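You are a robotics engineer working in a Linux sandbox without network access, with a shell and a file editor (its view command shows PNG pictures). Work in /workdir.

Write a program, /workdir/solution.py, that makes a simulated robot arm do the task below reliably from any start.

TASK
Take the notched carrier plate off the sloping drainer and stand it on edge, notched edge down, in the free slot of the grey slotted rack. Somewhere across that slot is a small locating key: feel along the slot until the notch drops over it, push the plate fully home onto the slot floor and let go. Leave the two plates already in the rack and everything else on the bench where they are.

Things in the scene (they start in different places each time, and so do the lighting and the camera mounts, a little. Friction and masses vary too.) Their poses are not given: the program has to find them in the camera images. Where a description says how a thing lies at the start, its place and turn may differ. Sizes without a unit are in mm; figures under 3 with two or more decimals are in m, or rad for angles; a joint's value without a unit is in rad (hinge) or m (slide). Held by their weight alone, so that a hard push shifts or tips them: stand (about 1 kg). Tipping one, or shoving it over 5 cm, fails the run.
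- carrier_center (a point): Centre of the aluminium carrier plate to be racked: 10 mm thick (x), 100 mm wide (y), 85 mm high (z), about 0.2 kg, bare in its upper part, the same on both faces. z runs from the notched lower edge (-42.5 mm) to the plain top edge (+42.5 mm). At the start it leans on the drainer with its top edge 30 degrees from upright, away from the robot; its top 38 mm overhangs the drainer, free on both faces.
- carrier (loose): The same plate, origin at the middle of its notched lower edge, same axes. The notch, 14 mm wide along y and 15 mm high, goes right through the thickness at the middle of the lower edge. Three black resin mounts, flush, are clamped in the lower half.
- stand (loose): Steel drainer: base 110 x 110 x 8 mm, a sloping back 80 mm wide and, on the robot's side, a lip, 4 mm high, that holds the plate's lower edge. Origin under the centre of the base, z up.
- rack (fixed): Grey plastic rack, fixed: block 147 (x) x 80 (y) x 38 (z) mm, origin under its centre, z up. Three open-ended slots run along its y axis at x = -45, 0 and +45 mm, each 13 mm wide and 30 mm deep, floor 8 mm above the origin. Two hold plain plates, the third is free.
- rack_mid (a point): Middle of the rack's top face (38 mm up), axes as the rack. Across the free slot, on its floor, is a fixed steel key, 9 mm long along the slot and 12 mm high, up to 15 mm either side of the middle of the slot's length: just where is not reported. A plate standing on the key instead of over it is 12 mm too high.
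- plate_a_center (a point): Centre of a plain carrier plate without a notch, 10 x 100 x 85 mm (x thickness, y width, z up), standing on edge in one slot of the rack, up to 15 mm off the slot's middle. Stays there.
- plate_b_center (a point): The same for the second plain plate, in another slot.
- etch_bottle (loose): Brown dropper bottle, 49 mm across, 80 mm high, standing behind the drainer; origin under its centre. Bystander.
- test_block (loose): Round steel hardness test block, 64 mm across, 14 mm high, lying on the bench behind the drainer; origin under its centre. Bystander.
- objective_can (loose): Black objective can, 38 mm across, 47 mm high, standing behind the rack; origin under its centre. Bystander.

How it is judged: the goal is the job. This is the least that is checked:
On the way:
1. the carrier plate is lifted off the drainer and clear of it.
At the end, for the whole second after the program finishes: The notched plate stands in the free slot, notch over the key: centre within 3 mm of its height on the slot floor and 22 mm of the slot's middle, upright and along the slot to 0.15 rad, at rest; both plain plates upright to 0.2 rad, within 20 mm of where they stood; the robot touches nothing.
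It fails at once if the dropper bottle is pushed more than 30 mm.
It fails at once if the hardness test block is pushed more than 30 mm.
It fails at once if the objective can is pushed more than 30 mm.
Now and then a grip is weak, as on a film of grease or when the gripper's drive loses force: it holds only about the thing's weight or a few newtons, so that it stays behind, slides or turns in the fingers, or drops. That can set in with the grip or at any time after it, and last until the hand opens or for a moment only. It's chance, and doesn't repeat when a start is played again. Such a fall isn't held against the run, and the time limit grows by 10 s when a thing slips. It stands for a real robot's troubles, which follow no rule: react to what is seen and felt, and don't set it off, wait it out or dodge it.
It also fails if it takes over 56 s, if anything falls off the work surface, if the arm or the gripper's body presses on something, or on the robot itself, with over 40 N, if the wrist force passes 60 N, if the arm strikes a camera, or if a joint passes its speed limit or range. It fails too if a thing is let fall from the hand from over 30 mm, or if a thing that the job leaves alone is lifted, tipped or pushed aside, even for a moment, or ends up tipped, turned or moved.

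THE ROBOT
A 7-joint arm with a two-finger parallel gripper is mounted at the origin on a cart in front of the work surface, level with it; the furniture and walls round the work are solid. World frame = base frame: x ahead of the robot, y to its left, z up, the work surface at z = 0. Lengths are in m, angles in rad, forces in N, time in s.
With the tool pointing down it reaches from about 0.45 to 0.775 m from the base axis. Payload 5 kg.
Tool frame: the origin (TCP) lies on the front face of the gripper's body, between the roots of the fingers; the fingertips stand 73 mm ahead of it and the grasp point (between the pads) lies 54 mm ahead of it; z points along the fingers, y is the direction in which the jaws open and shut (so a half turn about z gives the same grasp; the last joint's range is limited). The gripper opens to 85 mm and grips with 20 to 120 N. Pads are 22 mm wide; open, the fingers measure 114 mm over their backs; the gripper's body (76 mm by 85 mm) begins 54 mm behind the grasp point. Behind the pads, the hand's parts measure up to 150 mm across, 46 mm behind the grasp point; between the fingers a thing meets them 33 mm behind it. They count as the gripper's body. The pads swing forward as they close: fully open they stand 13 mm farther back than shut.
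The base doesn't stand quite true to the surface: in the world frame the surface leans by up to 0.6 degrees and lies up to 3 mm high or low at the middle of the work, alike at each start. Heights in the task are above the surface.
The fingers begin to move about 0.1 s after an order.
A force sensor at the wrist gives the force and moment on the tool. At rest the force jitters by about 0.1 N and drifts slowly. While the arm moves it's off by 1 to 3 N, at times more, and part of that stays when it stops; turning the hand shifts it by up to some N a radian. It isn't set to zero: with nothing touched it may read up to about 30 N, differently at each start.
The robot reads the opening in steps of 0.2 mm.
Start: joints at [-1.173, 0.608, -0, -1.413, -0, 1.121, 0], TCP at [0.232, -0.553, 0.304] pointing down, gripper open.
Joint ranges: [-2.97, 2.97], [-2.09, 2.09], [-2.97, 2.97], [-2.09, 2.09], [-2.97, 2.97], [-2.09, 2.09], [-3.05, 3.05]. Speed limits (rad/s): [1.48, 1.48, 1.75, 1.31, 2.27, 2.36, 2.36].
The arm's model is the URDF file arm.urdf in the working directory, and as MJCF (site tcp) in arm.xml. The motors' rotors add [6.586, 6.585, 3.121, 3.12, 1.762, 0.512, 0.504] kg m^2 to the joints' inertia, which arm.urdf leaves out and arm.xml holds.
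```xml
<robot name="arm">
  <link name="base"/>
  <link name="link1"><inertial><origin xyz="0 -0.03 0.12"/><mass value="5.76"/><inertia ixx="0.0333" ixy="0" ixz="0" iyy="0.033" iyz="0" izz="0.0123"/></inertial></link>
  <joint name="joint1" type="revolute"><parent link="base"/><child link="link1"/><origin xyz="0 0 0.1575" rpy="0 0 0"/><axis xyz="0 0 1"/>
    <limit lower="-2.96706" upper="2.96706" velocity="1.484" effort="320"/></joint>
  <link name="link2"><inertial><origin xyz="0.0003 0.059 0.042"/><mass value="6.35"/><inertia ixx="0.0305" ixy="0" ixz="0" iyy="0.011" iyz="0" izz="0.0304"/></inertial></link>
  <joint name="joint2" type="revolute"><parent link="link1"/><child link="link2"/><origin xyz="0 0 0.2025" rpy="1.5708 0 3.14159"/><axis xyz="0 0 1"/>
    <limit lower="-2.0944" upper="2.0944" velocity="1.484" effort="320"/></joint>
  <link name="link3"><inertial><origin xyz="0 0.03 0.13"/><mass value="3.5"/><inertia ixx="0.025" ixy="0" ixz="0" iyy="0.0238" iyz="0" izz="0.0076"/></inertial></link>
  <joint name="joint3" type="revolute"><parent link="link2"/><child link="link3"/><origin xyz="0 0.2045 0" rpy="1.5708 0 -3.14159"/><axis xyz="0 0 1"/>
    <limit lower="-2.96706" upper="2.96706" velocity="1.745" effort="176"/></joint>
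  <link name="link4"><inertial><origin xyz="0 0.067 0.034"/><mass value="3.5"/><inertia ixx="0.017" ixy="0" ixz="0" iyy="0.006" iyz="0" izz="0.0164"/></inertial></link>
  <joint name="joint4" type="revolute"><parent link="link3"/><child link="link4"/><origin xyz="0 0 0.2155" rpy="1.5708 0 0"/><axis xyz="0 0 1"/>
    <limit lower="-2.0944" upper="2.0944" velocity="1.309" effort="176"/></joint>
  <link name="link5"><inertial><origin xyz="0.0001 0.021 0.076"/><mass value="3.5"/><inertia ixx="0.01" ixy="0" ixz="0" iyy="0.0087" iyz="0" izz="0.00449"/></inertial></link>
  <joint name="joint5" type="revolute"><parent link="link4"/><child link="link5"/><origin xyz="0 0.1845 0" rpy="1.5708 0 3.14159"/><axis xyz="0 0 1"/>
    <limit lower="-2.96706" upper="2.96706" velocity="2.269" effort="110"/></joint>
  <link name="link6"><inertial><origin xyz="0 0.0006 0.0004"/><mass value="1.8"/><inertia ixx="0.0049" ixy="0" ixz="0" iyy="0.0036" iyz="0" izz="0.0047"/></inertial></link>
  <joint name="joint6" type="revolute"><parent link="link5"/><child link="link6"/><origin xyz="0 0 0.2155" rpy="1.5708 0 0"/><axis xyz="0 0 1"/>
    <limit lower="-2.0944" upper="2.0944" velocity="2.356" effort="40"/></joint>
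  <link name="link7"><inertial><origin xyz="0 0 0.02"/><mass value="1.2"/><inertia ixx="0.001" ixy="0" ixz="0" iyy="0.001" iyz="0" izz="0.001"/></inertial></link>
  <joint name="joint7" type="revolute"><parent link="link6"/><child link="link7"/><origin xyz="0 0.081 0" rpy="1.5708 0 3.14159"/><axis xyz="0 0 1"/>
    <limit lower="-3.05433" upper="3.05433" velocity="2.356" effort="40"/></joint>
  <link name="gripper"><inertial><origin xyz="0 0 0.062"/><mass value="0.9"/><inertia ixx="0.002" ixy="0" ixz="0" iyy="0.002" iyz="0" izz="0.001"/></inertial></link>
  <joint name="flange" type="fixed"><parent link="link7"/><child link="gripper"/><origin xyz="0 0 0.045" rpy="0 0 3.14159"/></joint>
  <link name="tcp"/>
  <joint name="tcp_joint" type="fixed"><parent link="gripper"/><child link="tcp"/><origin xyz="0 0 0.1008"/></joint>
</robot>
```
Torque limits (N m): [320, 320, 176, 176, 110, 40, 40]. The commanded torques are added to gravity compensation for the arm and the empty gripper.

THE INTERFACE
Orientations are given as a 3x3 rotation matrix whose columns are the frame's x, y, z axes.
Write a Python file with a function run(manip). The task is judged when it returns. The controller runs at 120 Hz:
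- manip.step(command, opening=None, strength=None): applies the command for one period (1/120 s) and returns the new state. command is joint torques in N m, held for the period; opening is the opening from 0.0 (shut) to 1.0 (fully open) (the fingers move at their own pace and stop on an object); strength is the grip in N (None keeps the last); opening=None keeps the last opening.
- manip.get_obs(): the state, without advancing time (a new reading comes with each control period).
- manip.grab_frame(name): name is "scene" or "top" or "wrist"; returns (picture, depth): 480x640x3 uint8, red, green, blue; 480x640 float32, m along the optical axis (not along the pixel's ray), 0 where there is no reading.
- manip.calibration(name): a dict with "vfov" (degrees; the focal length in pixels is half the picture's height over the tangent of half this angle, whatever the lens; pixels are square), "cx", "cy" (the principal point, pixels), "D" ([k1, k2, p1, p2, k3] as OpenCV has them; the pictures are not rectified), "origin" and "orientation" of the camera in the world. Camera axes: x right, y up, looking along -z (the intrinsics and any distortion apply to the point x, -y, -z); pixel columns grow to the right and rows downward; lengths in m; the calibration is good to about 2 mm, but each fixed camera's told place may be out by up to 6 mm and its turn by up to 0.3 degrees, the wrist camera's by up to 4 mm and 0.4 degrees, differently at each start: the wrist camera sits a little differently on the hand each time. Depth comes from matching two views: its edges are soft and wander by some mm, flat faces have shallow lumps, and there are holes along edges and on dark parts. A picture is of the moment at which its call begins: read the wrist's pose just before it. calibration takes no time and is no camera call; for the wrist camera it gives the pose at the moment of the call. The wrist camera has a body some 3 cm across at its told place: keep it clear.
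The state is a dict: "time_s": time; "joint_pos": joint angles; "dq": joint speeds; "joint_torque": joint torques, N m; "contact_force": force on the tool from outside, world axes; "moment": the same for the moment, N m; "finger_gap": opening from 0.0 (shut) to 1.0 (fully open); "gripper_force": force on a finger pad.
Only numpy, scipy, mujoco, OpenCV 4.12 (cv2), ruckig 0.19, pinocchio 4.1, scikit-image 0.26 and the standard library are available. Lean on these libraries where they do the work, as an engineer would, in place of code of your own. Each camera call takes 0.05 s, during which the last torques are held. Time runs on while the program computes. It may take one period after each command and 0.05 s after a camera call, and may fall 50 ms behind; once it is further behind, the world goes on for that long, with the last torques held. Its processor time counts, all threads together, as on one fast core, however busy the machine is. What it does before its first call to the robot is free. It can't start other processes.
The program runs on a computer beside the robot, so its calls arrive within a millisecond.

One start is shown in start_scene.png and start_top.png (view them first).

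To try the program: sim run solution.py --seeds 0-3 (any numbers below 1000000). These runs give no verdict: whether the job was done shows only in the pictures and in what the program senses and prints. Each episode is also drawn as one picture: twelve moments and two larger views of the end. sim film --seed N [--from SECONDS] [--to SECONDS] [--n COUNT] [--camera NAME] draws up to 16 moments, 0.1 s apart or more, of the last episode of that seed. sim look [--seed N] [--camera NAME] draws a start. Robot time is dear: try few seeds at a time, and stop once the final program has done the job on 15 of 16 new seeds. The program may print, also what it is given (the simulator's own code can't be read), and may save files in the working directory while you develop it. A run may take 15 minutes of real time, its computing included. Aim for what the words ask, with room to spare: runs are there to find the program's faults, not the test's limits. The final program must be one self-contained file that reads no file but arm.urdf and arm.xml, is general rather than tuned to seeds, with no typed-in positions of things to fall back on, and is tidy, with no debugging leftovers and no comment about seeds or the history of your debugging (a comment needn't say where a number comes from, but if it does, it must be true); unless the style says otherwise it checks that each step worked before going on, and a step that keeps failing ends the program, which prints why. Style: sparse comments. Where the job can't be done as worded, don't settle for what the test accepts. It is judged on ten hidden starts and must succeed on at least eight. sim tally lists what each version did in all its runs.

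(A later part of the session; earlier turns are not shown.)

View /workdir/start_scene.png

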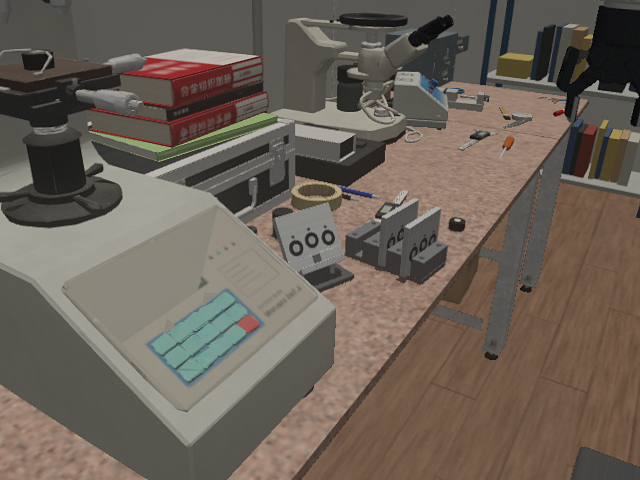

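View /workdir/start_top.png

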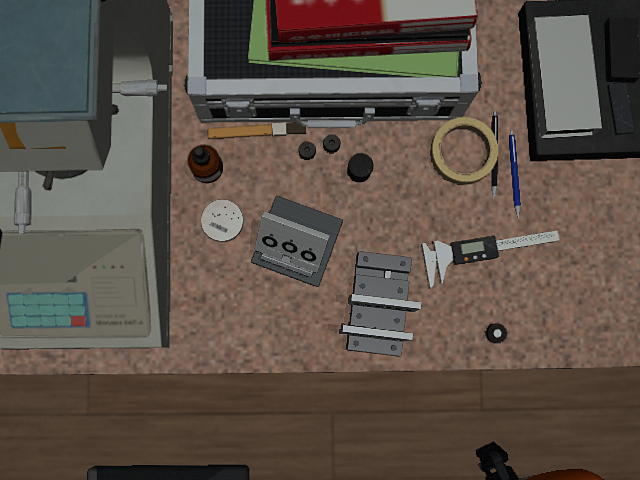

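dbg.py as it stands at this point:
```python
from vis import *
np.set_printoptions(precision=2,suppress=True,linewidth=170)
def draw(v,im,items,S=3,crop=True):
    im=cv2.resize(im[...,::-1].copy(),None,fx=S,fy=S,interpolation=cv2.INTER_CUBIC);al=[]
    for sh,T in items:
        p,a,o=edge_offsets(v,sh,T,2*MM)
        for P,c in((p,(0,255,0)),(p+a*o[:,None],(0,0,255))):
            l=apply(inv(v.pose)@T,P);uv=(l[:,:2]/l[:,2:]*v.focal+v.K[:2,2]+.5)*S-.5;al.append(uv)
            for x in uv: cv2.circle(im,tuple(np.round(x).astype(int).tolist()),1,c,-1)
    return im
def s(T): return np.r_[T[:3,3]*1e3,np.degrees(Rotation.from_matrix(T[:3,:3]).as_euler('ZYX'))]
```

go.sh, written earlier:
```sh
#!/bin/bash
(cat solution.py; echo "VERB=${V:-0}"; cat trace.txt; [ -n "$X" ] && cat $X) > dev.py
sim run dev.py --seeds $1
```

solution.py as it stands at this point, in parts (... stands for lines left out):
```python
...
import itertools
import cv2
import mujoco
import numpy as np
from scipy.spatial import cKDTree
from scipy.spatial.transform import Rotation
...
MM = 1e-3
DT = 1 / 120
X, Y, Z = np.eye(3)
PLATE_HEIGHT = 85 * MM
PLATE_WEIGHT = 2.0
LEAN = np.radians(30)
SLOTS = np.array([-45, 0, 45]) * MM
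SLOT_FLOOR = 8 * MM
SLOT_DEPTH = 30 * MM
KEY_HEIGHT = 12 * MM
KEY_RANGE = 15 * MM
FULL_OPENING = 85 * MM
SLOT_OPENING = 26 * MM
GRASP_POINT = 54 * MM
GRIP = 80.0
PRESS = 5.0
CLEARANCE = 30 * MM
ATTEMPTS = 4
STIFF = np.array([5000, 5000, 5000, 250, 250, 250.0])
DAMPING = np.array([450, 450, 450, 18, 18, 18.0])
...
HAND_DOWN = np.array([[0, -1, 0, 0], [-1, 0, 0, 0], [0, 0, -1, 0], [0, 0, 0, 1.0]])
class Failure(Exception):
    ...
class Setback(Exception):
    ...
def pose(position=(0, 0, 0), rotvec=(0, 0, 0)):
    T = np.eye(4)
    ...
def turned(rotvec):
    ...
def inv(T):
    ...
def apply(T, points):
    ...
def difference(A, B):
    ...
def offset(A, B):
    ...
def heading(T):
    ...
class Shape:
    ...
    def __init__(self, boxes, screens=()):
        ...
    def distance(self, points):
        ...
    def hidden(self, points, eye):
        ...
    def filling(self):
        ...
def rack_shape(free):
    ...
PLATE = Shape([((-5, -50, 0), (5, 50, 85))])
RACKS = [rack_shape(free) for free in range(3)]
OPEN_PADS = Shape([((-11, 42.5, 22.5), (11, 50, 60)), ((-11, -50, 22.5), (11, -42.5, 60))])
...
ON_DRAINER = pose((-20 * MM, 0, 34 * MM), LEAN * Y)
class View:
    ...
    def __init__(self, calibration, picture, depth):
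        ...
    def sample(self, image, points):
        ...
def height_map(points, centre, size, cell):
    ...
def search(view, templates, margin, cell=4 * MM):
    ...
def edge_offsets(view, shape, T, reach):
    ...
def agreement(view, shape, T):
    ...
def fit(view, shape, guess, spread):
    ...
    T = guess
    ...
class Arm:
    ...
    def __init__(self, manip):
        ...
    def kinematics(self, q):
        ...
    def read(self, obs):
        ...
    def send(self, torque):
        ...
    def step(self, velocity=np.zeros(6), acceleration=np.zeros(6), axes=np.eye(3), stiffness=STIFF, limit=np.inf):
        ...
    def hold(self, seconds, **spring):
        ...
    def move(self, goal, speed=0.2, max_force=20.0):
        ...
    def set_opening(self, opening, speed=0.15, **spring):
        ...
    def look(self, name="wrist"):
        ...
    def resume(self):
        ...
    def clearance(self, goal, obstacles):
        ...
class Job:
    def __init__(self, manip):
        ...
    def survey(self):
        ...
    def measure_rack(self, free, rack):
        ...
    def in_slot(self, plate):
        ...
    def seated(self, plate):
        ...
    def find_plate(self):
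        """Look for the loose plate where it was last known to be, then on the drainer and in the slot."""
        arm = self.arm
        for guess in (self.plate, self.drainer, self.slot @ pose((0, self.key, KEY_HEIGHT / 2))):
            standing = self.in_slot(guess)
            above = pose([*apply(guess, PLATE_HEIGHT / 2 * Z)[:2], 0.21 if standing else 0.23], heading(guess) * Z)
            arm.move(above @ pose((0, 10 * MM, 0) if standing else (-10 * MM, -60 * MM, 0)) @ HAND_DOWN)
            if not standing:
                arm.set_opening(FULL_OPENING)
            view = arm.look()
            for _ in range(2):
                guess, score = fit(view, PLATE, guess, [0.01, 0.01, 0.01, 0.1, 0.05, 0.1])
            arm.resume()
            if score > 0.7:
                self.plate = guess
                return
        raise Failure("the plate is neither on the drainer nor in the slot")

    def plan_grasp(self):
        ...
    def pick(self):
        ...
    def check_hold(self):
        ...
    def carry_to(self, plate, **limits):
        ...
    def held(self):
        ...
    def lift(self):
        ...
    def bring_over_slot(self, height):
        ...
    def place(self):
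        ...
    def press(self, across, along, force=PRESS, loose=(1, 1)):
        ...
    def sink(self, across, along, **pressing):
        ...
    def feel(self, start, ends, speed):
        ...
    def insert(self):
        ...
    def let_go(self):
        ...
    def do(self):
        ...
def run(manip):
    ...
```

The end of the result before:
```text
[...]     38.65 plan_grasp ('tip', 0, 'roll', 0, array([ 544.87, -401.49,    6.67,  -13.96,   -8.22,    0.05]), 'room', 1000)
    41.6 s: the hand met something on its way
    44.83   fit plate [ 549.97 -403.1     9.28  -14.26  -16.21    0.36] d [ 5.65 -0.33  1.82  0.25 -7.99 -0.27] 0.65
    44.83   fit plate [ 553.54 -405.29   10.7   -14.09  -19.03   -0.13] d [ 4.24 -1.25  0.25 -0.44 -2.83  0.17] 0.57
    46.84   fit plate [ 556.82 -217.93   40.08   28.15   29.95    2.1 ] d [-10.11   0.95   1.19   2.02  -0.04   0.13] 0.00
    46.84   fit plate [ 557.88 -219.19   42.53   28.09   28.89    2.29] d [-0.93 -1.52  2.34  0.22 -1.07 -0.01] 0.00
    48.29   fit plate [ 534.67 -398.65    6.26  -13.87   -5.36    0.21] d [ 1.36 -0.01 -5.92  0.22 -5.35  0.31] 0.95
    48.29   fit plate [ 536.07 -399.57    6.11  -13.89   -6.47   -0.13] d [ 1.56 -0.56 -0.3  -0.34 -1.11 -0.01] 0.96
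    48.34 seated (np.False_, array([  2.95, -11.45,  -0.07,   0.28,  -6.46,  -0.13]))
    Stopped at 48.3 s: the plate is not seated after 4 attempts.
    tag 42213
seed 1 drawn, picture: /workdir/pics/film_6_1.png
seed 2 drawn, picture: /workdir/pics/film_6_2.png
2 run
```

```bash
cd /workdir; cat > dbg.py <<'E'
from solution import *
import pickle
np.set_printoptions(precision=2,suppress=True,linewidth=170)
def s(T): return np.r_[T[:3,3]*1e3,np.degrees(Rotation.from_matrix(T[:3,:3]).as_euler('ZYX'))]
def load(t): return pickle.load(open(f'd/run_{t}.pkl','rb'))
def draw(fr,items,S=1):
    v=View(*fr[2:]);im=cv2.resize(fr[3][...,::-1].copy(),None,fx=S,fy=S,interpolation=cv2.INTER_CUBIC)
    for sh,T in items:
        P=sh.edges[:,0];P=P[~sh.hidden(P,apply(inv(T),v.pose[:3,3]))]
        l=apply(inv(v.pose)@T,P);uv=(l[:,:2]/l[:,2:]*v.focal+v.K[:2,2]+.5)*S-.5
        for x in uv: cv2.circle(im,tuple(np.round(x).astype(int).tolist()),0 if S<2 else 1,(0,255,0),-1)
    cv2.putText(im,'%.1f'%fr[0],(5,25),0,.8,(0,255,255),2)
    return im
def sheet(tag,idx=None,w=3):
    L,FR,EV=load(tag);last={e[0]:e for e in EV};ims=[]
    for i in idx or range(2,len(FR)):
        it=[]
        if i in last and last[i][1]!='pads':
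            e=last[i];it=[(PLATE if e[1]=='plate' else RACKS[int(e[1][-1])],e[3])]
        ims.append(draw(FR[i],it))
    while len(ims)%w: ims.append(ims[0]*0)
    cv2.imwrite('m.png',np.vstack([np.hstack(ims[i:i+w]) for i in range(0,len(ims),w)]))
def log(tag,a,b,n=12):
    L=load(tag)[0];L=L[(L[:,0]>a)&(L[:,0]<b)]
    for r in L[::n]: print('%.2f'%r[0],r[1:4]*1e3,(r[4:7]-r[1:4])*1e3,r[7:10]-L[:10,7:10].mean(0),'%.1f %.1f'%(r[13]*1e3,r[14]))
E
python -c "
from dbg import *
sheet('42213',[2,3,4,6,7,8]);log('43585',5.8,9.2);print();log('42213',6.5,9.5);print();log('42213',13.7,17.5)"
```

View /workdir/m.png

```text
5.81 [ 519.32 -234.97  174.9 ] [-0.66  0.3   0.84] [-0.12 -0.21 -0.14] 35.8 0.0
5.91 [ 515.77 -233.99  166.53] [-1.05  0.47  1.  ] [-0.5   0.75 -0.41] 35.8 0.0
6.01 [ 511.99 -232.89  158.45] [-1.16  0.52  0.97] [-0.28  0.07 -0.21] 35.8 0.0
6.11 [ 508.59 -231.9   151.92] [-1.01  0.48  0.75] [-0.4   0.67 -0.75] 35.8 0.0
6.21 [ 506.13 -231.12  147.72] [-0.71  0.33  0.46] [-0.59  0.33 -0.25] 35.8 0.0
6.31 [ 504.79 -230.63  146.  ] [-0.34  0.12  0.16] [-0.37  0.21 -0.59] 35.8 0.0
6.41 [ 504.27 -230.39  145.94] [ 0.04 -0.07 -0.07] [-0.02 -0.01  0.12] 35.8 0.0
6.51 [ 503.62 -230.21  146.17] [ 0.69 -0.26 -0.3 ] [ 0.17 -0.06 -0.17] 35.8 0.0
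6.61 [ 503.07 -230.07  146.47] [ 1.24 -0.4  -0.6 ] [ 0.17  0.12 -0.16] 32.3 0.0
6.71 [ 502.65 -229.96  146.66] [ 1.66 -0.5  -0.79] [-0.22  0.06  0.18] 28.2 0.0
6.81 [ 502.43 -229.88  146.84] [ 1.88 -0.59 -0.97] [ 0.15  0.21 -0.11] 24.2 0.0
6.91 [ 502.34 -229.86  146.88] [ 1.97 -0.61 -1.01] [ 0.88 -0.12 -0.08] 20.3 0.3
7.01 [ 502.46 -229.9   146.88] [ 1.85 -0.57 -1.01] [ 1.17 -0.2  -0.03] 16.3 0.2
7.11 [ 502.6  -230.    146.79] [ 1.71 -0.47 -0.92] [ 0.84 -0.13 -0.02] 12.3 0.2
7.21 [ 502.97 -230.08  146.73] [ 1.34 -0.39 -0.86] [ 1.08 -0.6   2.17] 9.2 54.2
7.31 [ 503.17 -230.09  146.69] [ 1.13 -0.37 -0.82] [ 0.14 -0.11  1.88] 8.9 78.1
7.41 [ 503.34 -230.17  146.6 ] [ 0.97 -0.3  -0.73] [-0.62 -0.01  1.57] 8.9 77.9
7.51 [ 503.44 -230.23  146.39] [ 0.87 -0.24 -0.53] [-1.15  0.22  1.66] 9.7 17.8
7.61 [ 503.54 -230.25  146.36] [ 0.77 -0.22 -0.49] [-1.49  0.42  1.14] 9.7 16.9
7.71 [ 504.16 -230.47  147.78] [-0.08  0.07 -0.31] [-1.02  0.29 -1.95] 9.7 15.8
7.81 [ 506.33 -231.05  152.28] [-0.21  0.05 -0.56] [-0.7   0.3  -0.57] 9.7 13.1
7.91 [ 508.28 -231.66  156.37] [-0.1   0.05 -0.4 ] [-0.19 -0.17 -0.28] 9.7 11.5
8.01 [ 508.67 -231.74  157.21] [ 0.05 -0.02 -0.13] [ 0.19 -0.13  0.  ] 9.7 16.6
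8.11 [ 508.6  -231.71  157.24] [ 0.11 -0.06 -0.16] [-0.13 -0.07 -0.98] 9.7 16.4
8.21 [ 508.64 -231.75  157.32] [ 0.08 -0.01 -0.24] [-0.35  0.   -1.08] 9.7 16.4
8.35 [ 508.57 -231.71  157.36] [ 0.14 -0.04 -0.28] [-0.16 -0.34 -0.97] 9.7 16.4
8.45 [ 508.63 -231.31  157.29] [ 0.04 -0.03 -0.4 ] [ 0.74 -0.76  0.69] 9.7 16.8
8.55 [ 508.65 -230.47  157.01] [-0.07  0.   -0.53] [ 0.68 -0.33  0.94] 9.7 17.0
8.65 [ 508.68 -229.96  156.82] [-0.15  0.11 -0.63] [ 0.54 -0.23  0.91] 9.7 17.1
8.75 [ 508.72 -229.95  156.77] [-0.02  0.06  0.02] [-0.17 -0.09 -0.27] 9.7 16.9
8.85 [ 508.84 -229.96  156.85] [-0.14  0.08 -0.07] [-1.56  0.58 -1.79] 9.8 11.9
8.95 [ 508.81 -229.96  156.75] [-0.12  0.08  0.03] [-0.4   0.13 -0.33] 15.2 0.3
9.05 [ 508.83 -229.93  156.68] [-0.13  0.04  0.11] [-0.21  0.19 -0.16] 20.1 0.0
9.15 [ 508.84 -229.95  156.78] [-0.14  0.06  0.  ] [ 0.02 -0.09  0.08] 25.0 0.0

6.51 [ 593.16 -217.6   154.66] [-0.97  0.14  0.16] [-0.12 -0.11  0.15] 80.6 0.0
6.61 [ 592.97 -217.22  154.64] [-0.79 -0.24  0.18] [-0.16  0.07 -0.17] 78.7 0.0
6.71 [ 592.53 -217.19  154.7 ] [-0.35 -0.27  0.13] [ 0.13  0.24 -0.28] 74.5 0.0
6.81 [ 592.05 -217.32  154.86] [ 0.13 -0.14 -0.03] [0.5  0.14 0.02] 70.6 0.0
6.91 [ 591.57 -217.48  154.98] [ 0.61  0.02 -0.16] [0.06 0.22 0.01] 66.6 0.0
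7.01 [ 591.13 -217.73  155.07] [ 1.05  0.26 -0.24] [0.02 0.12 0.19] 62.7 0.0
7.11 [ 590.99 -217.84  155.22] [ 1.19  0.37 -0.39] [1.02 0.35 0.57] 58.7 0.4
7.21 [ 591.   -217.84  155.23] [ 1.18  0.37 -0.41] [0.86 0.5  0.67] 54.6 0.4
7.31 [ 591.09 -217.79  155.25] [ 1.09  0.33 -0.42] [0.69 0.58 0.67] 50.6 0.4
7.41 [ 591.27 -217.72  155.16] [ 0.91  0.26 -0.34] [0.64 0.69 0.57] 46.7 0.4
7.51 [ 591.51 -217.58  155.07] [ 0.67  0.11 -0.24] [0.61 0.59 0.33] 42.7 0.3
7.61 [ 591.81 -217.54  155.02] [ 0.37  0.07 -0.19] [0.77 0.52 0.62] 38.6 0.3
7.71 [ 592.14 -217.43  154.93] [ 0.04 -0.04 -0.11] [0.55 0.32 0.02] 34.7 0.3
7.81 [ 592.47 -217.33  154.84] [-0.29 -0.13 -0.01] [0.46 0.53 0.03] 30.7 0.3
7.91 [ 592.79 -217.21  154.74] [-0.61 -0.26  0.08] [0.39 0.35 0.18] 26.7 0.3
8.01 [ 593.13 -217.05  154.71] [-0.95 -0.41  0.12] [0.51 0.31 0.47] 22.8 0.2
8.11 [ 593.36 -216.98  154.66] [-1.18 -0.48  0.17] [0.71 0.39 0.48] 18.7 0.2
8.21 [ 593.55 -216.88  154.58] [-1.36 -0.59  0.24] [0.35 0.36 0.24] 14.7 0.2
8.31 [ 593.66 -216.8   154.49] [-1.48 -0.67  0.34] [0.47 0.32 0.27] 10.8 0.6
8.41 [ 593.19 -217.22  154.76] [-1.01 -0.25  0.07] [ 0.23  0.71 -0.32] 9.0 77.7
8.51 [ 593.2  -217.18  154.74] [-1.02 -0.29  0.08] [-0.01 -0.08  1.08] 8.9 78.0
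8.61 [ 593.15 -217.2   154.82] [-0.97 -0.27  0.01] [ 0.31 -0.29  0.91] 8.9 78.0
8.71 [ 593.02 -217.2   154.81] [-0.84 -0.27  0.02] [ 0.62 -0.04  0.97] 8.9 78.0
8.81 [ 592.98 -217.16  155.01] [ 0.02 -0.03 -0.08] [-0.35 -0.65 -2.64] 8.9 77.7
8.91 [ 593.52 -216.87  158.05] [ 0.02 -0.05 -0.4 ] [-0.39  0.03 -2.75] 8.9 77.8
9.01 [ 594.55 -216.29  163.33] [ 0.04 -0.1  -0.44] [-0.62  0.41 -1.41] 8.9 77.8
9.11 [ 595.1  -215.97  166.36] [ 0.16 -0.08 -0.12] [ 0.08  0.51 -1.21] 8.9 77.8
9.21 [ 595.17 -215.89  166.47] [ 0.14 -0.13  0.05] [-0.    0.03 -2.25] 8.9 77.8
9.31 [ 595.17 -215.96  166.5 ] [ 0.14 -0.06  0.02] [ 0.05  0.07 -2.26] 8.9 77.8
9.41 [ 595.24 -215.97  166.53] [ 0.07 -0.05 -0.01] [-0.23  0.1  -2.2 ] 8.9 77.8

13.71 [ 528.26 -416.25  163.04] [ 0.01 -0.02  0.02] [-0.23  0.02 -0.48] 8.9 77.9
13.81 [ 528.18 -416.21  162.43] [  0.1   -0.07 -37.39] [-0.23  0.02  0.12] 8.9 77.9
13.91 [ 528.16 -416.16  161.01] [  0.12  -0.12 -35.97] [-0.28  0.02 -0.01] 8.9 77.9
14.01 [ 528.12 -416.12  159.33] [  0.16  -0.16 -34.29] [-0.88 -0.5  -0.35] 8.9 77.9
14.11 [ 528.09 -416.15  157.65] [  0.19  -0.12 -32.61] [-0.08 -0.11 -0.08] 8.9 77.9
14.21 [ 528.11 -416.15  155.93] [  0.17  -0.12 -30.89] [-0.42  0.02 -0.11] 8.9 77.9
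14.31 [ 528.11 -416.15  154.14] [  0.17  -0.12 -29.1 ] [-0.08  0.35 -0.23] 8.9 77.9
14.41 [ 528.18 -416.18  152.38] [  0.1   -0.09 -27.34] [-0.38 -0.18 -0.02] 8.9 77.9
14.51 [ 528.21 -416.26  150.7 ] [  0.07  -0.01 -25.65] [-0.34 -0.22 -0.18] 8.9 77.9
14.61 [ 528.28 -416.27  148.91] [  0.    -0.   -23.86] [-0.33  0.33  0.03] 8.9 77.9
14.71 [ 528.28 -416.29  147.1 ] [ -0.     0.02 -22.06] [-0.13 -0.07 -0.3 ] 8.9 77.9
14.81 [ 528.32 -416.29  145.33] [ -0.04   0.02 -20.29] [-0.48 -0.15 -0.23] 8.9 77.9
14.91 [ 528.32 -416.32  143.53] [ -0.04   0.04 -18.49] [-0.69  0.14 -0.02] 8.9 77.9
15.01 [ 528.28 -416.33  141.7 ] [ -0.     0.05 -16.66] [-0.65  0.19  0.14] 8.9 77.9
15.11 [ 528.27 -416.28  139.89] [  0.01   0.   -14.85] [-1.07  0.   -0.02] 8.9 77.9
15.21 [ 528.26 -416.25  138.11] [  0.02  -0.02 -13.07] [-0.36  0.38 -0.33] 8.9 77.9
15.31 [ 528.27 -416.23  136.37] [  0.01  -0.05 -11.33] [-0.32  0.08  0.08] 8.9 77.9
15.41 [ 528.24 -416.22  134.59] [ 0.04 -0.05 -9.54] [-0.15 -0.21  0.23] 8.9 77.9
15.51 [ 528.25 -416.19  132.84] [ 0.03 -0.09 -7.8 ] [-0.79  0.34  0.3 ] 8.9 77.9
15.61 [ 528.25 -416.19  131.09] [ 0.03 -0.09 -6.05] [-0.49 -0.05  0.16] 8.9 77.9
15.71 [ 528.24 -416.41  130.05] [ 0.04  0.13 -5.01] [-0.44 -0.7   6.02] 8.9 79.0
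15.81 [ 528.22 -416.54  129.95] [ 0.07  0.26 -4.91] [-0.92 -0.91  5.29] 8.9 78.5
15.91 [ 528.32 -416.58  129.97] [-0.04  0.31 -4.93] [-1.37 -0.48  5.43] 8.9 78.6
16.01 [ 528.36 -416.63  129.93] [-0.08  0.35 -4.89] [-1.53 -0.65  5.5 ] 8.9 78.6
16.11 [ 528.44 -416.62  129.99] [-0.16  0.35 -4.95] [-1.71 -0.47  5.5 ] 8.9 78.6
16.21 [ 528.39 -416.69  129.89] [-0.11  0.42 -4.84] [-0.9  -0.32  8.65] 8.9 78.9
16.31 [ 528.34 -416.68  129.9 ] [-0.06  0.41 -4.85] [-0.84 -0.35  8.24] 8.9 78.8
16.41 [ 528.24 -416.77  129.89] [ 0.04  0.5  -4.85] [-0.66 -0.32  8.01] 8.9 78.8
16.51 [ 528.23 -416.66  130.02] [-0.02 -0.1  -0.14] [0.19 0.76 1.61] 8.9 78.2
16.61 [ 528.12 -416.72  129.9 ] [ 0.1  -0.05 -0.01] [-0.73  0.32  2.5 ] 10.8 0.0
16.71 [ 528.15 -416.72  129.85] [ 0.07 -0.04  0.03] [-0.44  0.07  2.04] 15.7 0.0
16.81 [ 528.18 -416.69  129.89] [ 0.04 -0.08 -0.01] [-0.27  0.08  1.99] 20.6 0.0
16.91 [ 528.18 -416.74  129.91] [ 0.04 -0.03 -0.03] [-0.16 -0.29  2.19] 25.5 0.0
17.01 [ 528.18 -416.77  129.93] [ 0.04  0.01 -0.04] [-0.36 -0.14  1.94] 26.0 0.0
17.11 [ 528.22 -416.76  129.91] [-0.   -0.   -0.03] [-0.47 -0.06  1.9 ] 26.0 0.0
17.21 [ 528.23 -416.79  131.16] [-0.01  0.02 -0.19] [-0.86  0.34  0.53] 26.0 0.0
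17.31 [ 528.26 -416.84  137.71] [-0.04  0.06 -0.73] [-0.34  0.22  1.02] 26.0 0.0
17.41 [ 528.29 -416.9   150.25] [-0.08  0.11 -1.16] [-0.46  0.71  1.02] 26.0 0.0
```

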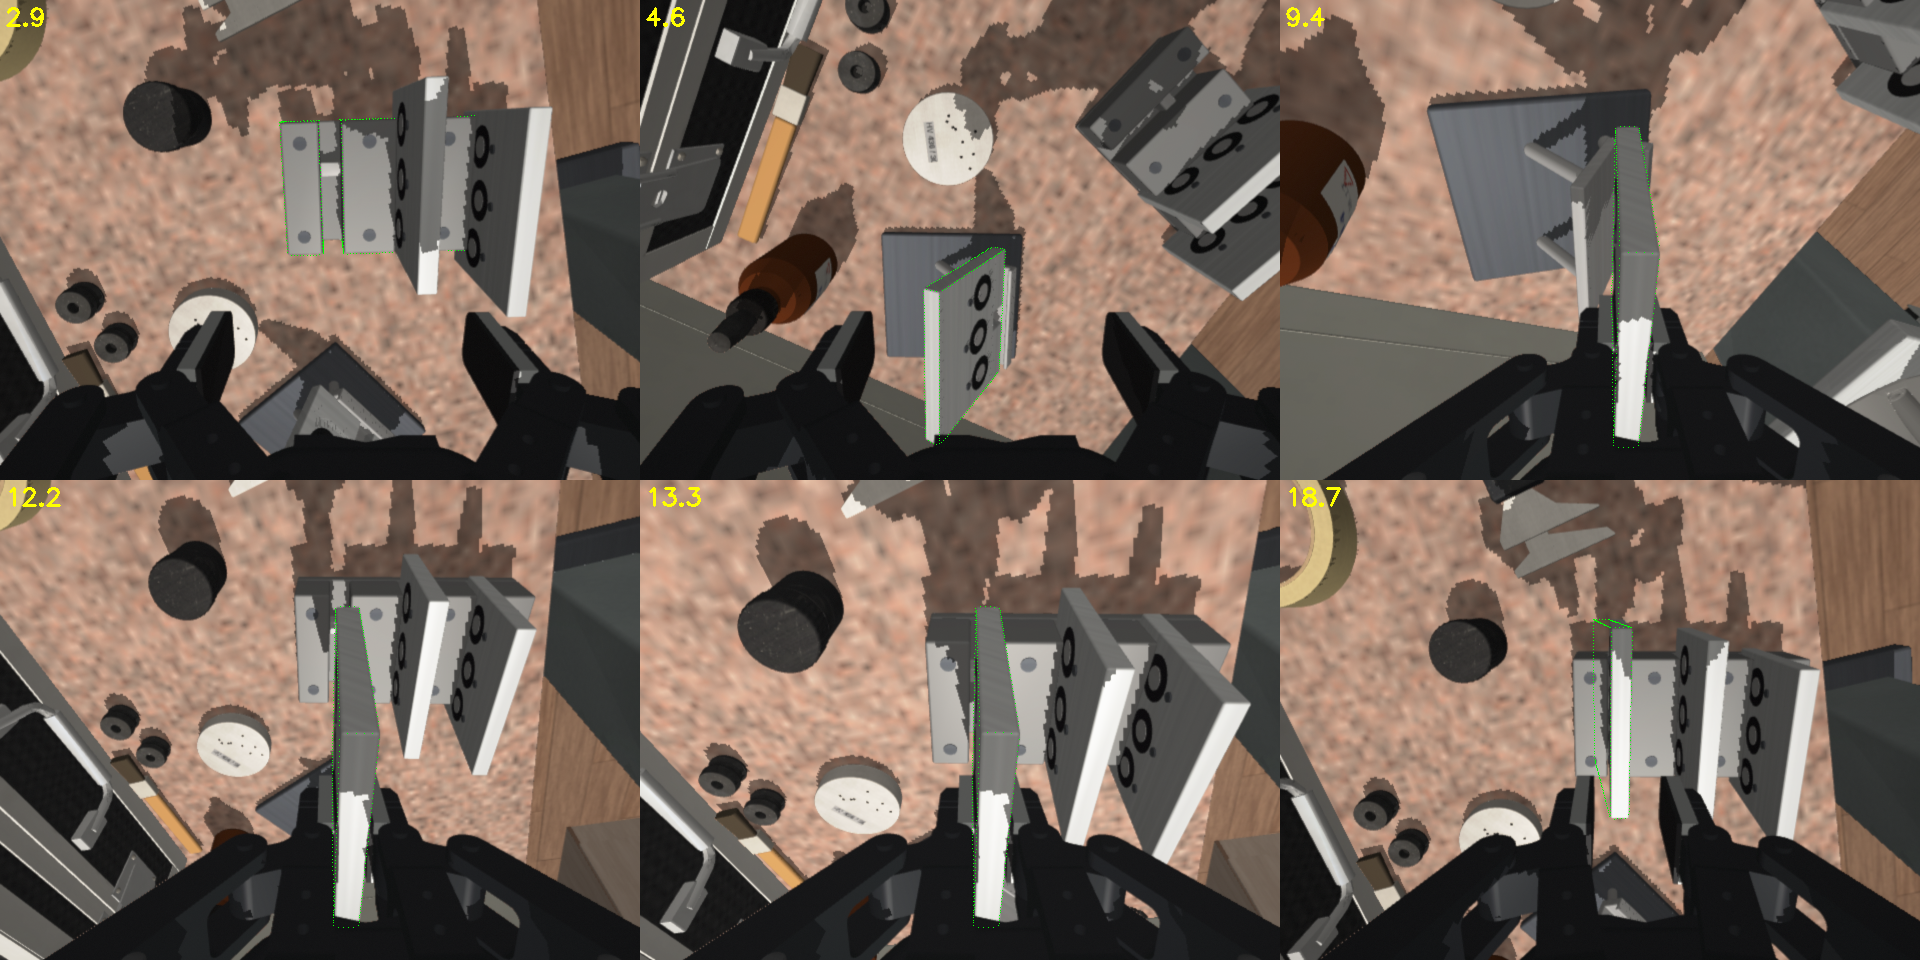

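```bash
cd /workdir; python - <<'E'
s=open('solution.py').read()
s=s.replace('''            view = arm.look()
            for _ in range(2):
                guess, score = fit(view, PLATE, guess, [0.01, 0.01, 0.01, 0.1, 0.05, 0.1])
''','''            view = arm.look()
            spread = [0.01, 0.01, 0.01, 0.1, 0.05, 0.1]
            if standing:
                guess = pose(-offset(self.slot, guess)[0] * self.slot[:3, 0]) @ guess
                spread[0] = 0.1 * MM
                view.cloud = view.cloud[view.cloud[:, 2] > self.slot[2, 3] + SLOT_DEPTH + 8 * MM]
            for _ in range(2):
                guess, score = fit(view, PLATE, guess, spread)
''')
open('solution.py','w').write(s)
E
cat >> trace.txt <<'E'
        L=np.array(LOG);w=(L[:,14]<50)&(L[:,13]<.0105)&(np.maximum.accumulate(L[:,14])>60)
        w=np.diff(np.r_[0,w,0].astype(int))
        for a,b in zip(np.where(w>0)[0],np.where(w<0)[0]):
            if b-a>6: print('WEAK %.2f-%.2f grip %.0f'%(L[a,0],L[b-1,0],np.median(L[a:b,14])))
E
./go.sh 2-7
```

```text
seed 2: ran (20.32 s, 0.1 s of it while the program computed)
  peaks (forces smoothed over 0.04 s; joint_speed as a share of its limit): {'wrist_N': 7.12, 'joint_speed': 0.56}
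  printed:
     2.93 measure_rack (array([ 536.01, -387.77,    6.32,  -14.19,   -0.02,   -0.  ]), np.float64(-9.9), np.float64(-0.5))
     4.66 plan_grasp ('tip', -17, 'roll', 20, array([ 559.41, -213.21,   32.67,   26.94,   29.6 ,    0.1 ]), 'room', 48)
     9.41 check_hold (array([  -0.65,  -23.78, -122.  ,   -0.32,    0.37,  -19.77]), 'gap 8.9 grip 78')
    10.49 check_hold (array([  -0.75,  -23.99, -121.98,   -0.26,    0.52,  -19.82]), 'gap 8.9 grip 78')
    12.21 check_hold (array([  -0.9 ,  -23.76, -121.95,   -0.27,    0.58,  -19.69]), 'gap 8.9 grip 78')
    13.27 check_hold (array([  -1.09,  -23.66, -121.94,   -0.34,    0.7 ,  -19.61]), 'gap 8.9 grip 78')
    15.79 sink [ 0.03 -9.96  0.88]
    16.09 sink [  0.07 -10.05   0.9 ]
    16.39 sink [ -0.01 -10.16   0.78]
    18.72 seated (np.True_, array([  0.01, -10.61,  -0.3 ,   0.67,   0.63,   0.21]))
    The plate is seated (18.7 s).
    tag 42213
seed 3: ran (19.22 s, 0.16 s of it while the program computed)
  peaks (forces smoothed over 0.04 s; joint_speed as a share of its limit): {'wrist_N': 6.02, 'joint_speed': 0.92}
  printed:
     2.62 measure_rack (array([ 428.47, -398.18,    7.31,    3.01,    0.04,    0.11]), np.float64(-1.2), np.float64(-0.6))
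     4.34 plan_grasp ('tip', -3, 'roll', 20, array([ 508.06, -241.44,   33.96,   16.15,   29.6 ,    0.02]), 'room', 60)
     8.24 check_hold (array([   0.58,  -25.23, -123.6 ,    0.09,   -0.07,  -19.38]), 'gap 9.0 grip 64')
     9.37 check_hold (array([   0.45,  -25.12, -123.55,    0.07,    0.01,  -19.24]), 'gap 9.0 grip 64')
    11.18 check_hold (array([   0.46,  -25.18, -123.6 ,    0.05,   -0.04,  -19.34]), 'gap 9.0 grip 64')
    12.24 check_hold (array([   0.48,  -25.2 , -123.56,    0.06,   -0.02,  -19.28]), 'gap 9.0 grip 64')
    14.72 sink [ 0.06 -1.55  0.1 ]
    15.02 sink [ 0.08 -1.56  0.12]
    15.32 sink [-0.03 -1.69  0.01]
    17.61 seated (np.True_, array([ 0.03, -1.61,  0.02,  0.39,  0.09,  0.25]))
    The plate is seated (17.6 s).
    tag 43738
seed 4: ran (19.47 s, 0.19 s of it while the program computed)
  peaks (forces smoothed over 0.04 s; joint_speed as a share of its limit): {'wrist_N': 9.56, 'joint_speed': 0.8}
  printed:
     3.50 measure_rack (array([ 511.6 , -415.09,    2.09,  -14.22,    0.  ,   -0.  ]), np.float64(11.0), np.float64(-0.4))
     4.91 plan_grasp ('tip', -3, 'roll', 0, array([ 488.59, -274.54,   29.55,   -6.58,   29.55,    0.48]), 'room', 80)
     8.88 check_hold (array([   0.34,    0.85, -125.76,   -0.06,   -0.01,    0.67]), 'gap 9.0 grip 78')
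    10.00 check_hold (array([   0.65,    0.27, -125.97,    0.15,   -0.15,    0.29]), 'gap 9.0 grip 78')
    11.41 check_hold (array([   0.24,    0.61, -125.82,   -0.  ,    0.06,    0.53]), 'gap 9.0 grip 78')
    12.47 check_hold (array([   0.14,   -0.24, -126.27,   -0.06,    0.13,   -0.07]), 'gap 9.0 grip 78')
    15.06 sink [-0.03 10.95  0.73]
    15.36 sink [ 0.04 11.01  0.76]
    15.66 sink [ 0.   10.88  0.74]
    17.87 seated (np.True_, array([ 0.01, 11.44,  0.73,  0.5 ,  0.14,  0.39]))
    The plate is seated (17.9 s).
    tag 43803
seed 5: ran (19.45 s, 0.17 s of it while the program computed)
  peaks (forces smoothed over 0.04 s; joint_speed as a share of its limit): {'wrist_N': 6.69, 'joint_speed': 0.77}
  printed:
     2.93 measure_rack (array([ 554.98, -416.24,    3.61,   -7.63,   -0.06,    0.03]), np.float64(-13.2), np.float64(-1.0))
     4.76 plan_grasp ('tip', -3, 'roll', 0, array([ 427.1 , -257.32,   31.2 ,  -13.6 ,   31.  ,   -0.64]), 'room', 1000)
     8.73 check_hold (array([   0.08,    1.43, -124.9 ,   -0.16,   -0.14,    0.92]), 'gap 9.0 grip 78')
     9.86 check_hold (array([   0.08,    0.87, -125.23,   -0.28,   -0.13,    0.4 ]), 'gap 9.0 grip 78')
    11.35 check_hold (array([   0.19,    1.05, -125.15,   -0.22,   -0.11,    0.62]), 'gap 9.0 grip 78')
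    12.41 check_hold (array([   0.16,    1.11, -125.1 ,   -0.22,   -0.09,    0.64]), 'gap 9.0 grip 78')
    15.03 sink [  0.04 -13.3    0.98]
    15.33 sink [  0.03 -13.28   0.96]
    15.63 sink [  0.01 -13.41   0.88]
    17.84 seated (np.True_, array([ -0.02, -13.31,   0.68,   0.18,  -0.22,  -0.01]))
    The plate is seated (17.8 s).
    tag 41247
seed 6: ran (19.57 s, 0.11 s of it while the program computed)
  peaks (forces smoothed over 0.04 s; joint_speed as a share of its limit): {'wrist_N': 7.54, 'joint_speed': 0.77}
  printed:
     3.50 measure_rack (array([ 510.63, -405.8 ,    8.07,   -4.17,    0.01,    0.05]), np.float64(5.1), np.float64(-1.8))
     5.10 plan_grasp ('tip', -3, 'roll', 0, array([ 439.59, -242.04,   35.5 ,  -20.49,   29.57,    0.5 ]), 'room', 1000)
     8.97 check_hold (array([   0.83,    0.67, -125.2 ,    0.03,   -0.18,    0.56]), 'gap 8.9 grip 78')
    10.09 check_hold (array([   0.98,    0.36, -125.35,    0.01,   -0.32,    0.43]), 'gap 8.9 grip 78')
    11.47 check_hold (array([   0.9 ,    0.03, -125.55,   -0.04,   -0.27,    0.12]), 'gap 8.9 grip 78')
    12.53 check_hold (array([   0.92,    0.19, -125.56,   -0.07,   -0.24,    0.22]), 'gap 8.9 grip 78')
    15.17 sink [0.01 4.96 1.16]
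    15.47 sink [0.04 5.   1.14]
    15.77 sink [0.05 4.88 1.12]
    17.96 seated (np.True_, array([ 0.01,  4.86,  0.62,  0.34, -0.27,  0.22]))
    The plate is seated (18.0 s).
    tag 42025
seed 7: ran (26.7 s, 0.07 s of it while the program computed)
  peaks (forces smoothed over 0.04 s; joint_speed as a share of its limit): {'wrist_N': 6.71, 'joint_speed': 0.84}
  printed:
     2.79 measure_rack (array([ 501.76, -380.43,    6.21,   -9.19,    0.17,    0.01]), np.float64(7.8), np.float64(0.7))
     4.32 plan_grasp ('tip', -3, 'roll', 20, array([ 463.12, -226.25,   34.23,   19.83,   29.67,    0.28]), 'room', 48)
     8.12 check_hold (array([   0.39,  -30.12, -133.27,    0.16,    0.16,  -20.25]), 'gap 9.8 grip 6')
    8.5 s: the plate slid in the fingers
    11.75 seated (np.False_, array([-62.39, 144.78,  27.86,  28.84,  29.69,  -0.01]))
    11.75 plan_grasp ('tip', -3, 'roll', 20, array([ 463.37, -227.57,   34.27,   19.71,   29.83,    0.1 ]), 'room', 48)
    15.56 check_hold (array([   0.18,  -24.98, -123.94,    0.09,    0.27,  -19.39]), 'gap 8.9 grip 78')
    16.68 check_hold (array([   0.37,  -24.69, -123.8 ,    0.24,    0.2 ,  -19.12]), 'gap 8.9 grip 78')
    18.28 check_hold (array([   0.16,  -24.98, -123.97,    0.33,    0.26,  -19.34]), 'gap 8.9 grip 78')
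    19.34 check_hold (array([   0.27,  -24.84, -123.89,    0.2 ,    0.23,  -19.27]), 'gap 8.9 grip 78')
    22.19 sink [0.04 7.68 1.35]
    22.49 sink [0.07 7.67 1.33]
    22.79 sink [0.04 7.6  1.28]
    25.09 seated (np.True_, array([ 0.  ,  6.86,  0.98,  0.36, -0.2 ,  0.21]))
    The plate is seated (25.1 s).
    tag 43716
    WEAK 7.88-8.62 grip 9
seed 2 drawn, picture: /workdir/pics/film_12_2.png
seed 3 drawn, picture: /workdir/pics/film_12_3.png
seed 4 drawn, picture: /workdir/pics/film_12_4.png
seed 5 drawn, picture: /workdir/pics/film_12_5.png
seed 6 drawn, picture: /workdir/pics/film_12_6.png
seed 7 drawn, picture: /workdir/pics/film_12_7.png
6 run
```

View /workdir/pics/film_12_7.png

```bash
cd /workdir; python -c "
from dbg import *
log('43716',7.0,8.8,4)
L=load('43738')[0];print(L[(L[:,0]>6.9)&(L[:,0]<8.3)][::4][:,[0,14]].T)"
```

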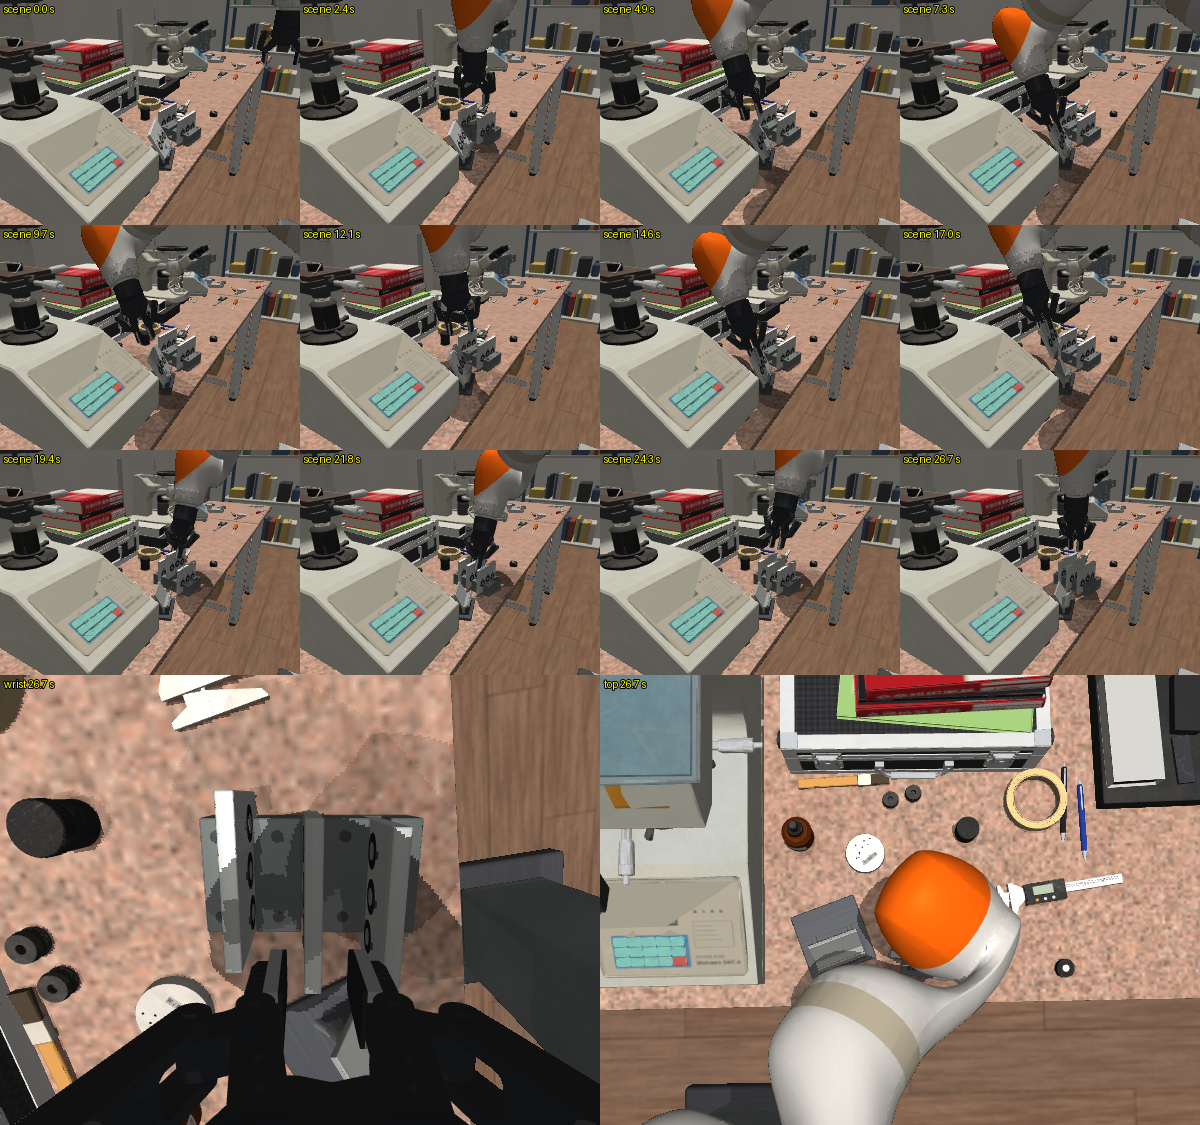

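```text
7.01 [ 520.49 -225.65  147.14] [ 1.92  0.49 -1.12] [1.5  0.22 1.16] 9.2 52.0
7.04 [ 520.58 -225.62  147.14] [ 1.83  0.47 -1.13] [-0.28  0.04 -0.38] 8.9 77.8
7.08 [ 520.67 -225.65  147.14] [ 1.74  0.49 -1.13] [-0.38 -0.05 -0.76] 8.9 77.8
7.11 [ 520.67 -225.62  147.07] [ 1.74  0.47 -1.06] [-0.38 -0.01  0.5 ] 8.9 77.9
7.14 [ 520.77 -225.63  147.07] [ 1.64  0.47 -1.05] [-0.5   0.07 -0.06] 8.9 77.9
7.17 [ 520.86 -225.61  147.01] [ 1.55  0.45 -0.99] [-0.55  0.22 -0.2 ] 8.9 77.9
7.21 [ 520.98 -225.62  146.97] [ 1.43  0.46 -0.96] [-0.58  0.1  -0.45] 8.9 77.9
7.24 [ 521.11 -225.57  146.86] [ 1.3   0.41 -0.84] [-0.53  0.18 -0.2 ] 8.9 77.9
7.28 [ 521.19 -225.52  146.73] [ 1.22  0.37 -0.72] [-0.28  0.2  -0.09] 8.9 77.9
7.31 [ 521.39 -225.5   146.72] [ 1.02  0.34 -0.7 ] [-0.56  0.27 -0.49] 8.9 77.9
7.34 [ 521.5  -225.49  146.65] [ 0.91  0.33 -0.63] [-0.41  0.12 -0.49] 8.9 77.9
7.38 [ 521.65 -225.42  146.59] [ 0.76  0.27 -0.58] [-0.62  0.23 -0.19] 8.9 77.9
7.41 [ 521.74 -225.4   146.5 ] [ 0.68  0.25 -0.48] [-0.68  0.17 -0.12] 8.9 77.9
7.44 [ 521.82 -225.39  146.55] [-0.06 -0.01  0.  ] [-0.93  0.17 -3.03] 8.9 77.8
7.47 [ 522.07 -225.36  146.99] [-0.15  0.02 -0.11] [-0.98  0.29 -3.49] 8.9 77.9
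7.51 [ 522.52 -225.2   147.82] [-0.26 -0.02 -0.22] [-1.3  -0.22 -3.27] 8.9 78.0
7.54 [ 523.14 -225.03  149.07] [-0.34 -0.   -0.33] [-1.31 -0.19 -3.02] 8.9 78.0
7.58 [ 523.92 -224.81  150.62] [-0.42  0.02 -0.41] [-0.73  0.14 -2.63] 8.9 78.0
7.61 [ 524.74 -224.57  152.36] [-0.45  0.05 -0.5 ] [-0.47  0.28 -2.28] 8.9 78.0
7.64 [ 525.52 -224.31  153.97] [-0.45  0.07 -0.47] [ 0.18  0.22 -2.42] 8.9 78.0
7.67 [ 526.16 -224.06  155.37] [-0.41  0.05 -0.4 ] [-0.1   0.64 -1.95] 8.9 78.0
7.71 [ 526.69 -223.87  156.45] [-0.39  0.05 -0.34] [-0.06  0.2  -1.46] 8.9 78.0
7.74 [ 526.97 -223.74  157.05] [-0.33  0.04 -0.21] [-0.2   0.44 -2.13] 8.9 78.0
7.78 [ 527.03 -223.74  157.26] [-0.23  0.1  -0.1 ] [-0.6   0.13 -2.07] 8.9 78.0
7.81 [ 527.   -223.7   157.26] [-0.18  0.07 -0.04] [-0.68  0.01 -2.66] 8.9 78.0
7.84 [ 526.96 -223.74  157.26] [-0.13  0.11 -0.04] [-0.7  -0.06 -2.69] 8.9 78.0
7.88 [ 526.92 -223.71  157.25] [-0.1   0.08 -0.03] [-0.63  0.02 -2.34] 9.2 58.8
7.91 [ 526.92 -223.68  157.27] [-0.1   0.04 -0.05] [-0.63  0.14 -2.59] 9.7 18.0
7.94 [ 526.89 -223.69  157.3 ] [-0.06  0.06 -0.08] [-0.65  0.27 -2.29] 9.8 10.9
7.97 [ 526.88 -223.68  157.34] [-0.05  0.05 -0.13] [-0.57  0.27 -2.14] 9.8 9.2
8.01 [ 526.85 -223.63  157.35] [-0.03 -0.   -0.13] [-0.66  0.09 -2.1 ] 9.8 7.7
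8.04 [ 526.87 -223.64  157.38] [-0.04  0.01 -0.16] [-0.01  0.18 -1.33] 9.8 6.4
8.12 [ 526.95 -223.63  157.59] [-0.12 -0.01 -0.37] [-0.74  0.05 -2.28] 9.8 6.2
8.15 [ 526.93 -223.62  157.72] [-0.12 -0.02 -0.51] [-0.45  0.06 -1.92] 9.8 6.2
8.18 [ 526.86 -223.62  157.71] [-0.09 -0.01 -0.54] [ 0.33  0.01 -1.22] 9.8 7.5
8.22 [ 526.71 -223.56  157.56] [-0.04 -0.06 -0.47] [ 0.59 -0.01 -1.15] 9.8 8.4
8.25 [ 526.54 -223.52  157.44] [-0.04 -0.1  -0.48] [ 0.55 -0.29 -1.21] 9.8 8.6
8.28 [ 526.33 -223.48  157.21] [-0.03 -0.12 -0.43] [ 0.88 -0.22 -1.16] 9.8 8.7
8.32 [ 526.11 -223.47  157.01] [-0.04 -0.12 -0.42] [ 0.46 -0.04 -1.22] 9.8 8.8
8.35 [ 525.91 -223.46  156.85] [-0.07 -0.11 -0.44] [ 1.28 -0.14 -1.31] 9.8 8.9
8.38 [ 525.71 -223.42  156.68] [-0.08 -0.14 -0.44] [ 1.    0.15 -1.11] 9.8 8.9
8.42 [ 525.6  -223.44  156.56] [-0.13 -0.11 -0.46] [ 0.86  0.37 -1.04] 9.8 9.0
8.45 [ 525.52 -223.41  156.47] [-0.16 -0.13 -0.44] [ 0.91  0.18 -0.97] 9.8 9.1
8.48 [ 525.51 -223.48  156.45] [-0.19 -0.06 -0.46] [ 0.97  0.07 -1.01] 9.8 9.1
8.52 [ 525.56 -223.46  156.45] [-0.25 -0.08 -0.47] [ 0.94  0.07 -0.84] 9.8 9.1
8.55 [ 525.63 -223.42  156.44] [-0.07 -0.03  0.01] [ 0.27  0.11 -1.42] 9.8 8.9
8.58 [ 525.63 -223.49  156.4 ] [-0.07  0.03  0.05] [ 0.17  0.12 -1.36] 9.8 8.8
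8.62 [ 525.69 -223.46  156.38] [-0.13  0.01  0.07] [ 0.12  0.14 -1.17] 9.8 8.9
8.65 [ 525.77 -223.42  156.46] [-0.21 -0.03 -0.01] [-0.22  0.55 -1.79] 10.0 6.5
8.68 [ 525.75 -223.4   156.47] [-0.19 -0.06 -0.02] [-0.66 -0.   -1.43] 12.2 0.3
8.72 [ 525.77 -223.42  156.45] [-0.21 -0.04 -0.  ] [-0.47  0.   -1.4 ] 13.8 0.3
8.75 [ 525.76 -223.44  156.43] [-0.2  -0.01  0.02] [-0.79 -0.   -1.23] 15.5 0.3
8.78 [ 525.71 -223.47  156.35] [-0.14  0.02  0.09] [-0.64 -0.1  -1.35] 17.2 0.3
[[ 6.91  6.94  6.97  7.01  7.04  7.08  7.11  7.14  7.17  7.21  7.24  7.28  7.31  7.34  7.38  7.41  7.44  7.47  7.51  7.54  7.58  7.61  7.64  7.67  7.71  7.74  7.78
   7.81  7.84  7.88  7.91  7.94  7.97  8.01  8.04  8.07  8.11  8.14  8.18  8.25  8.28]
 [ 0.33  0.32  0.31  0.29  0.26  0.22 22.75 61.13 77.88 77.92 78.13 77.96 78.08 78.01 77.94 78.   78.   77.97 77.98 77.97 77.96 77.98 78.   78.   78.   78.01 78.01
  78.01 78.01 78.01 78.01 68.95 65.04 64.12 63.84 63.77 63.74 63.74 63.73 63.75 63.73]]
```

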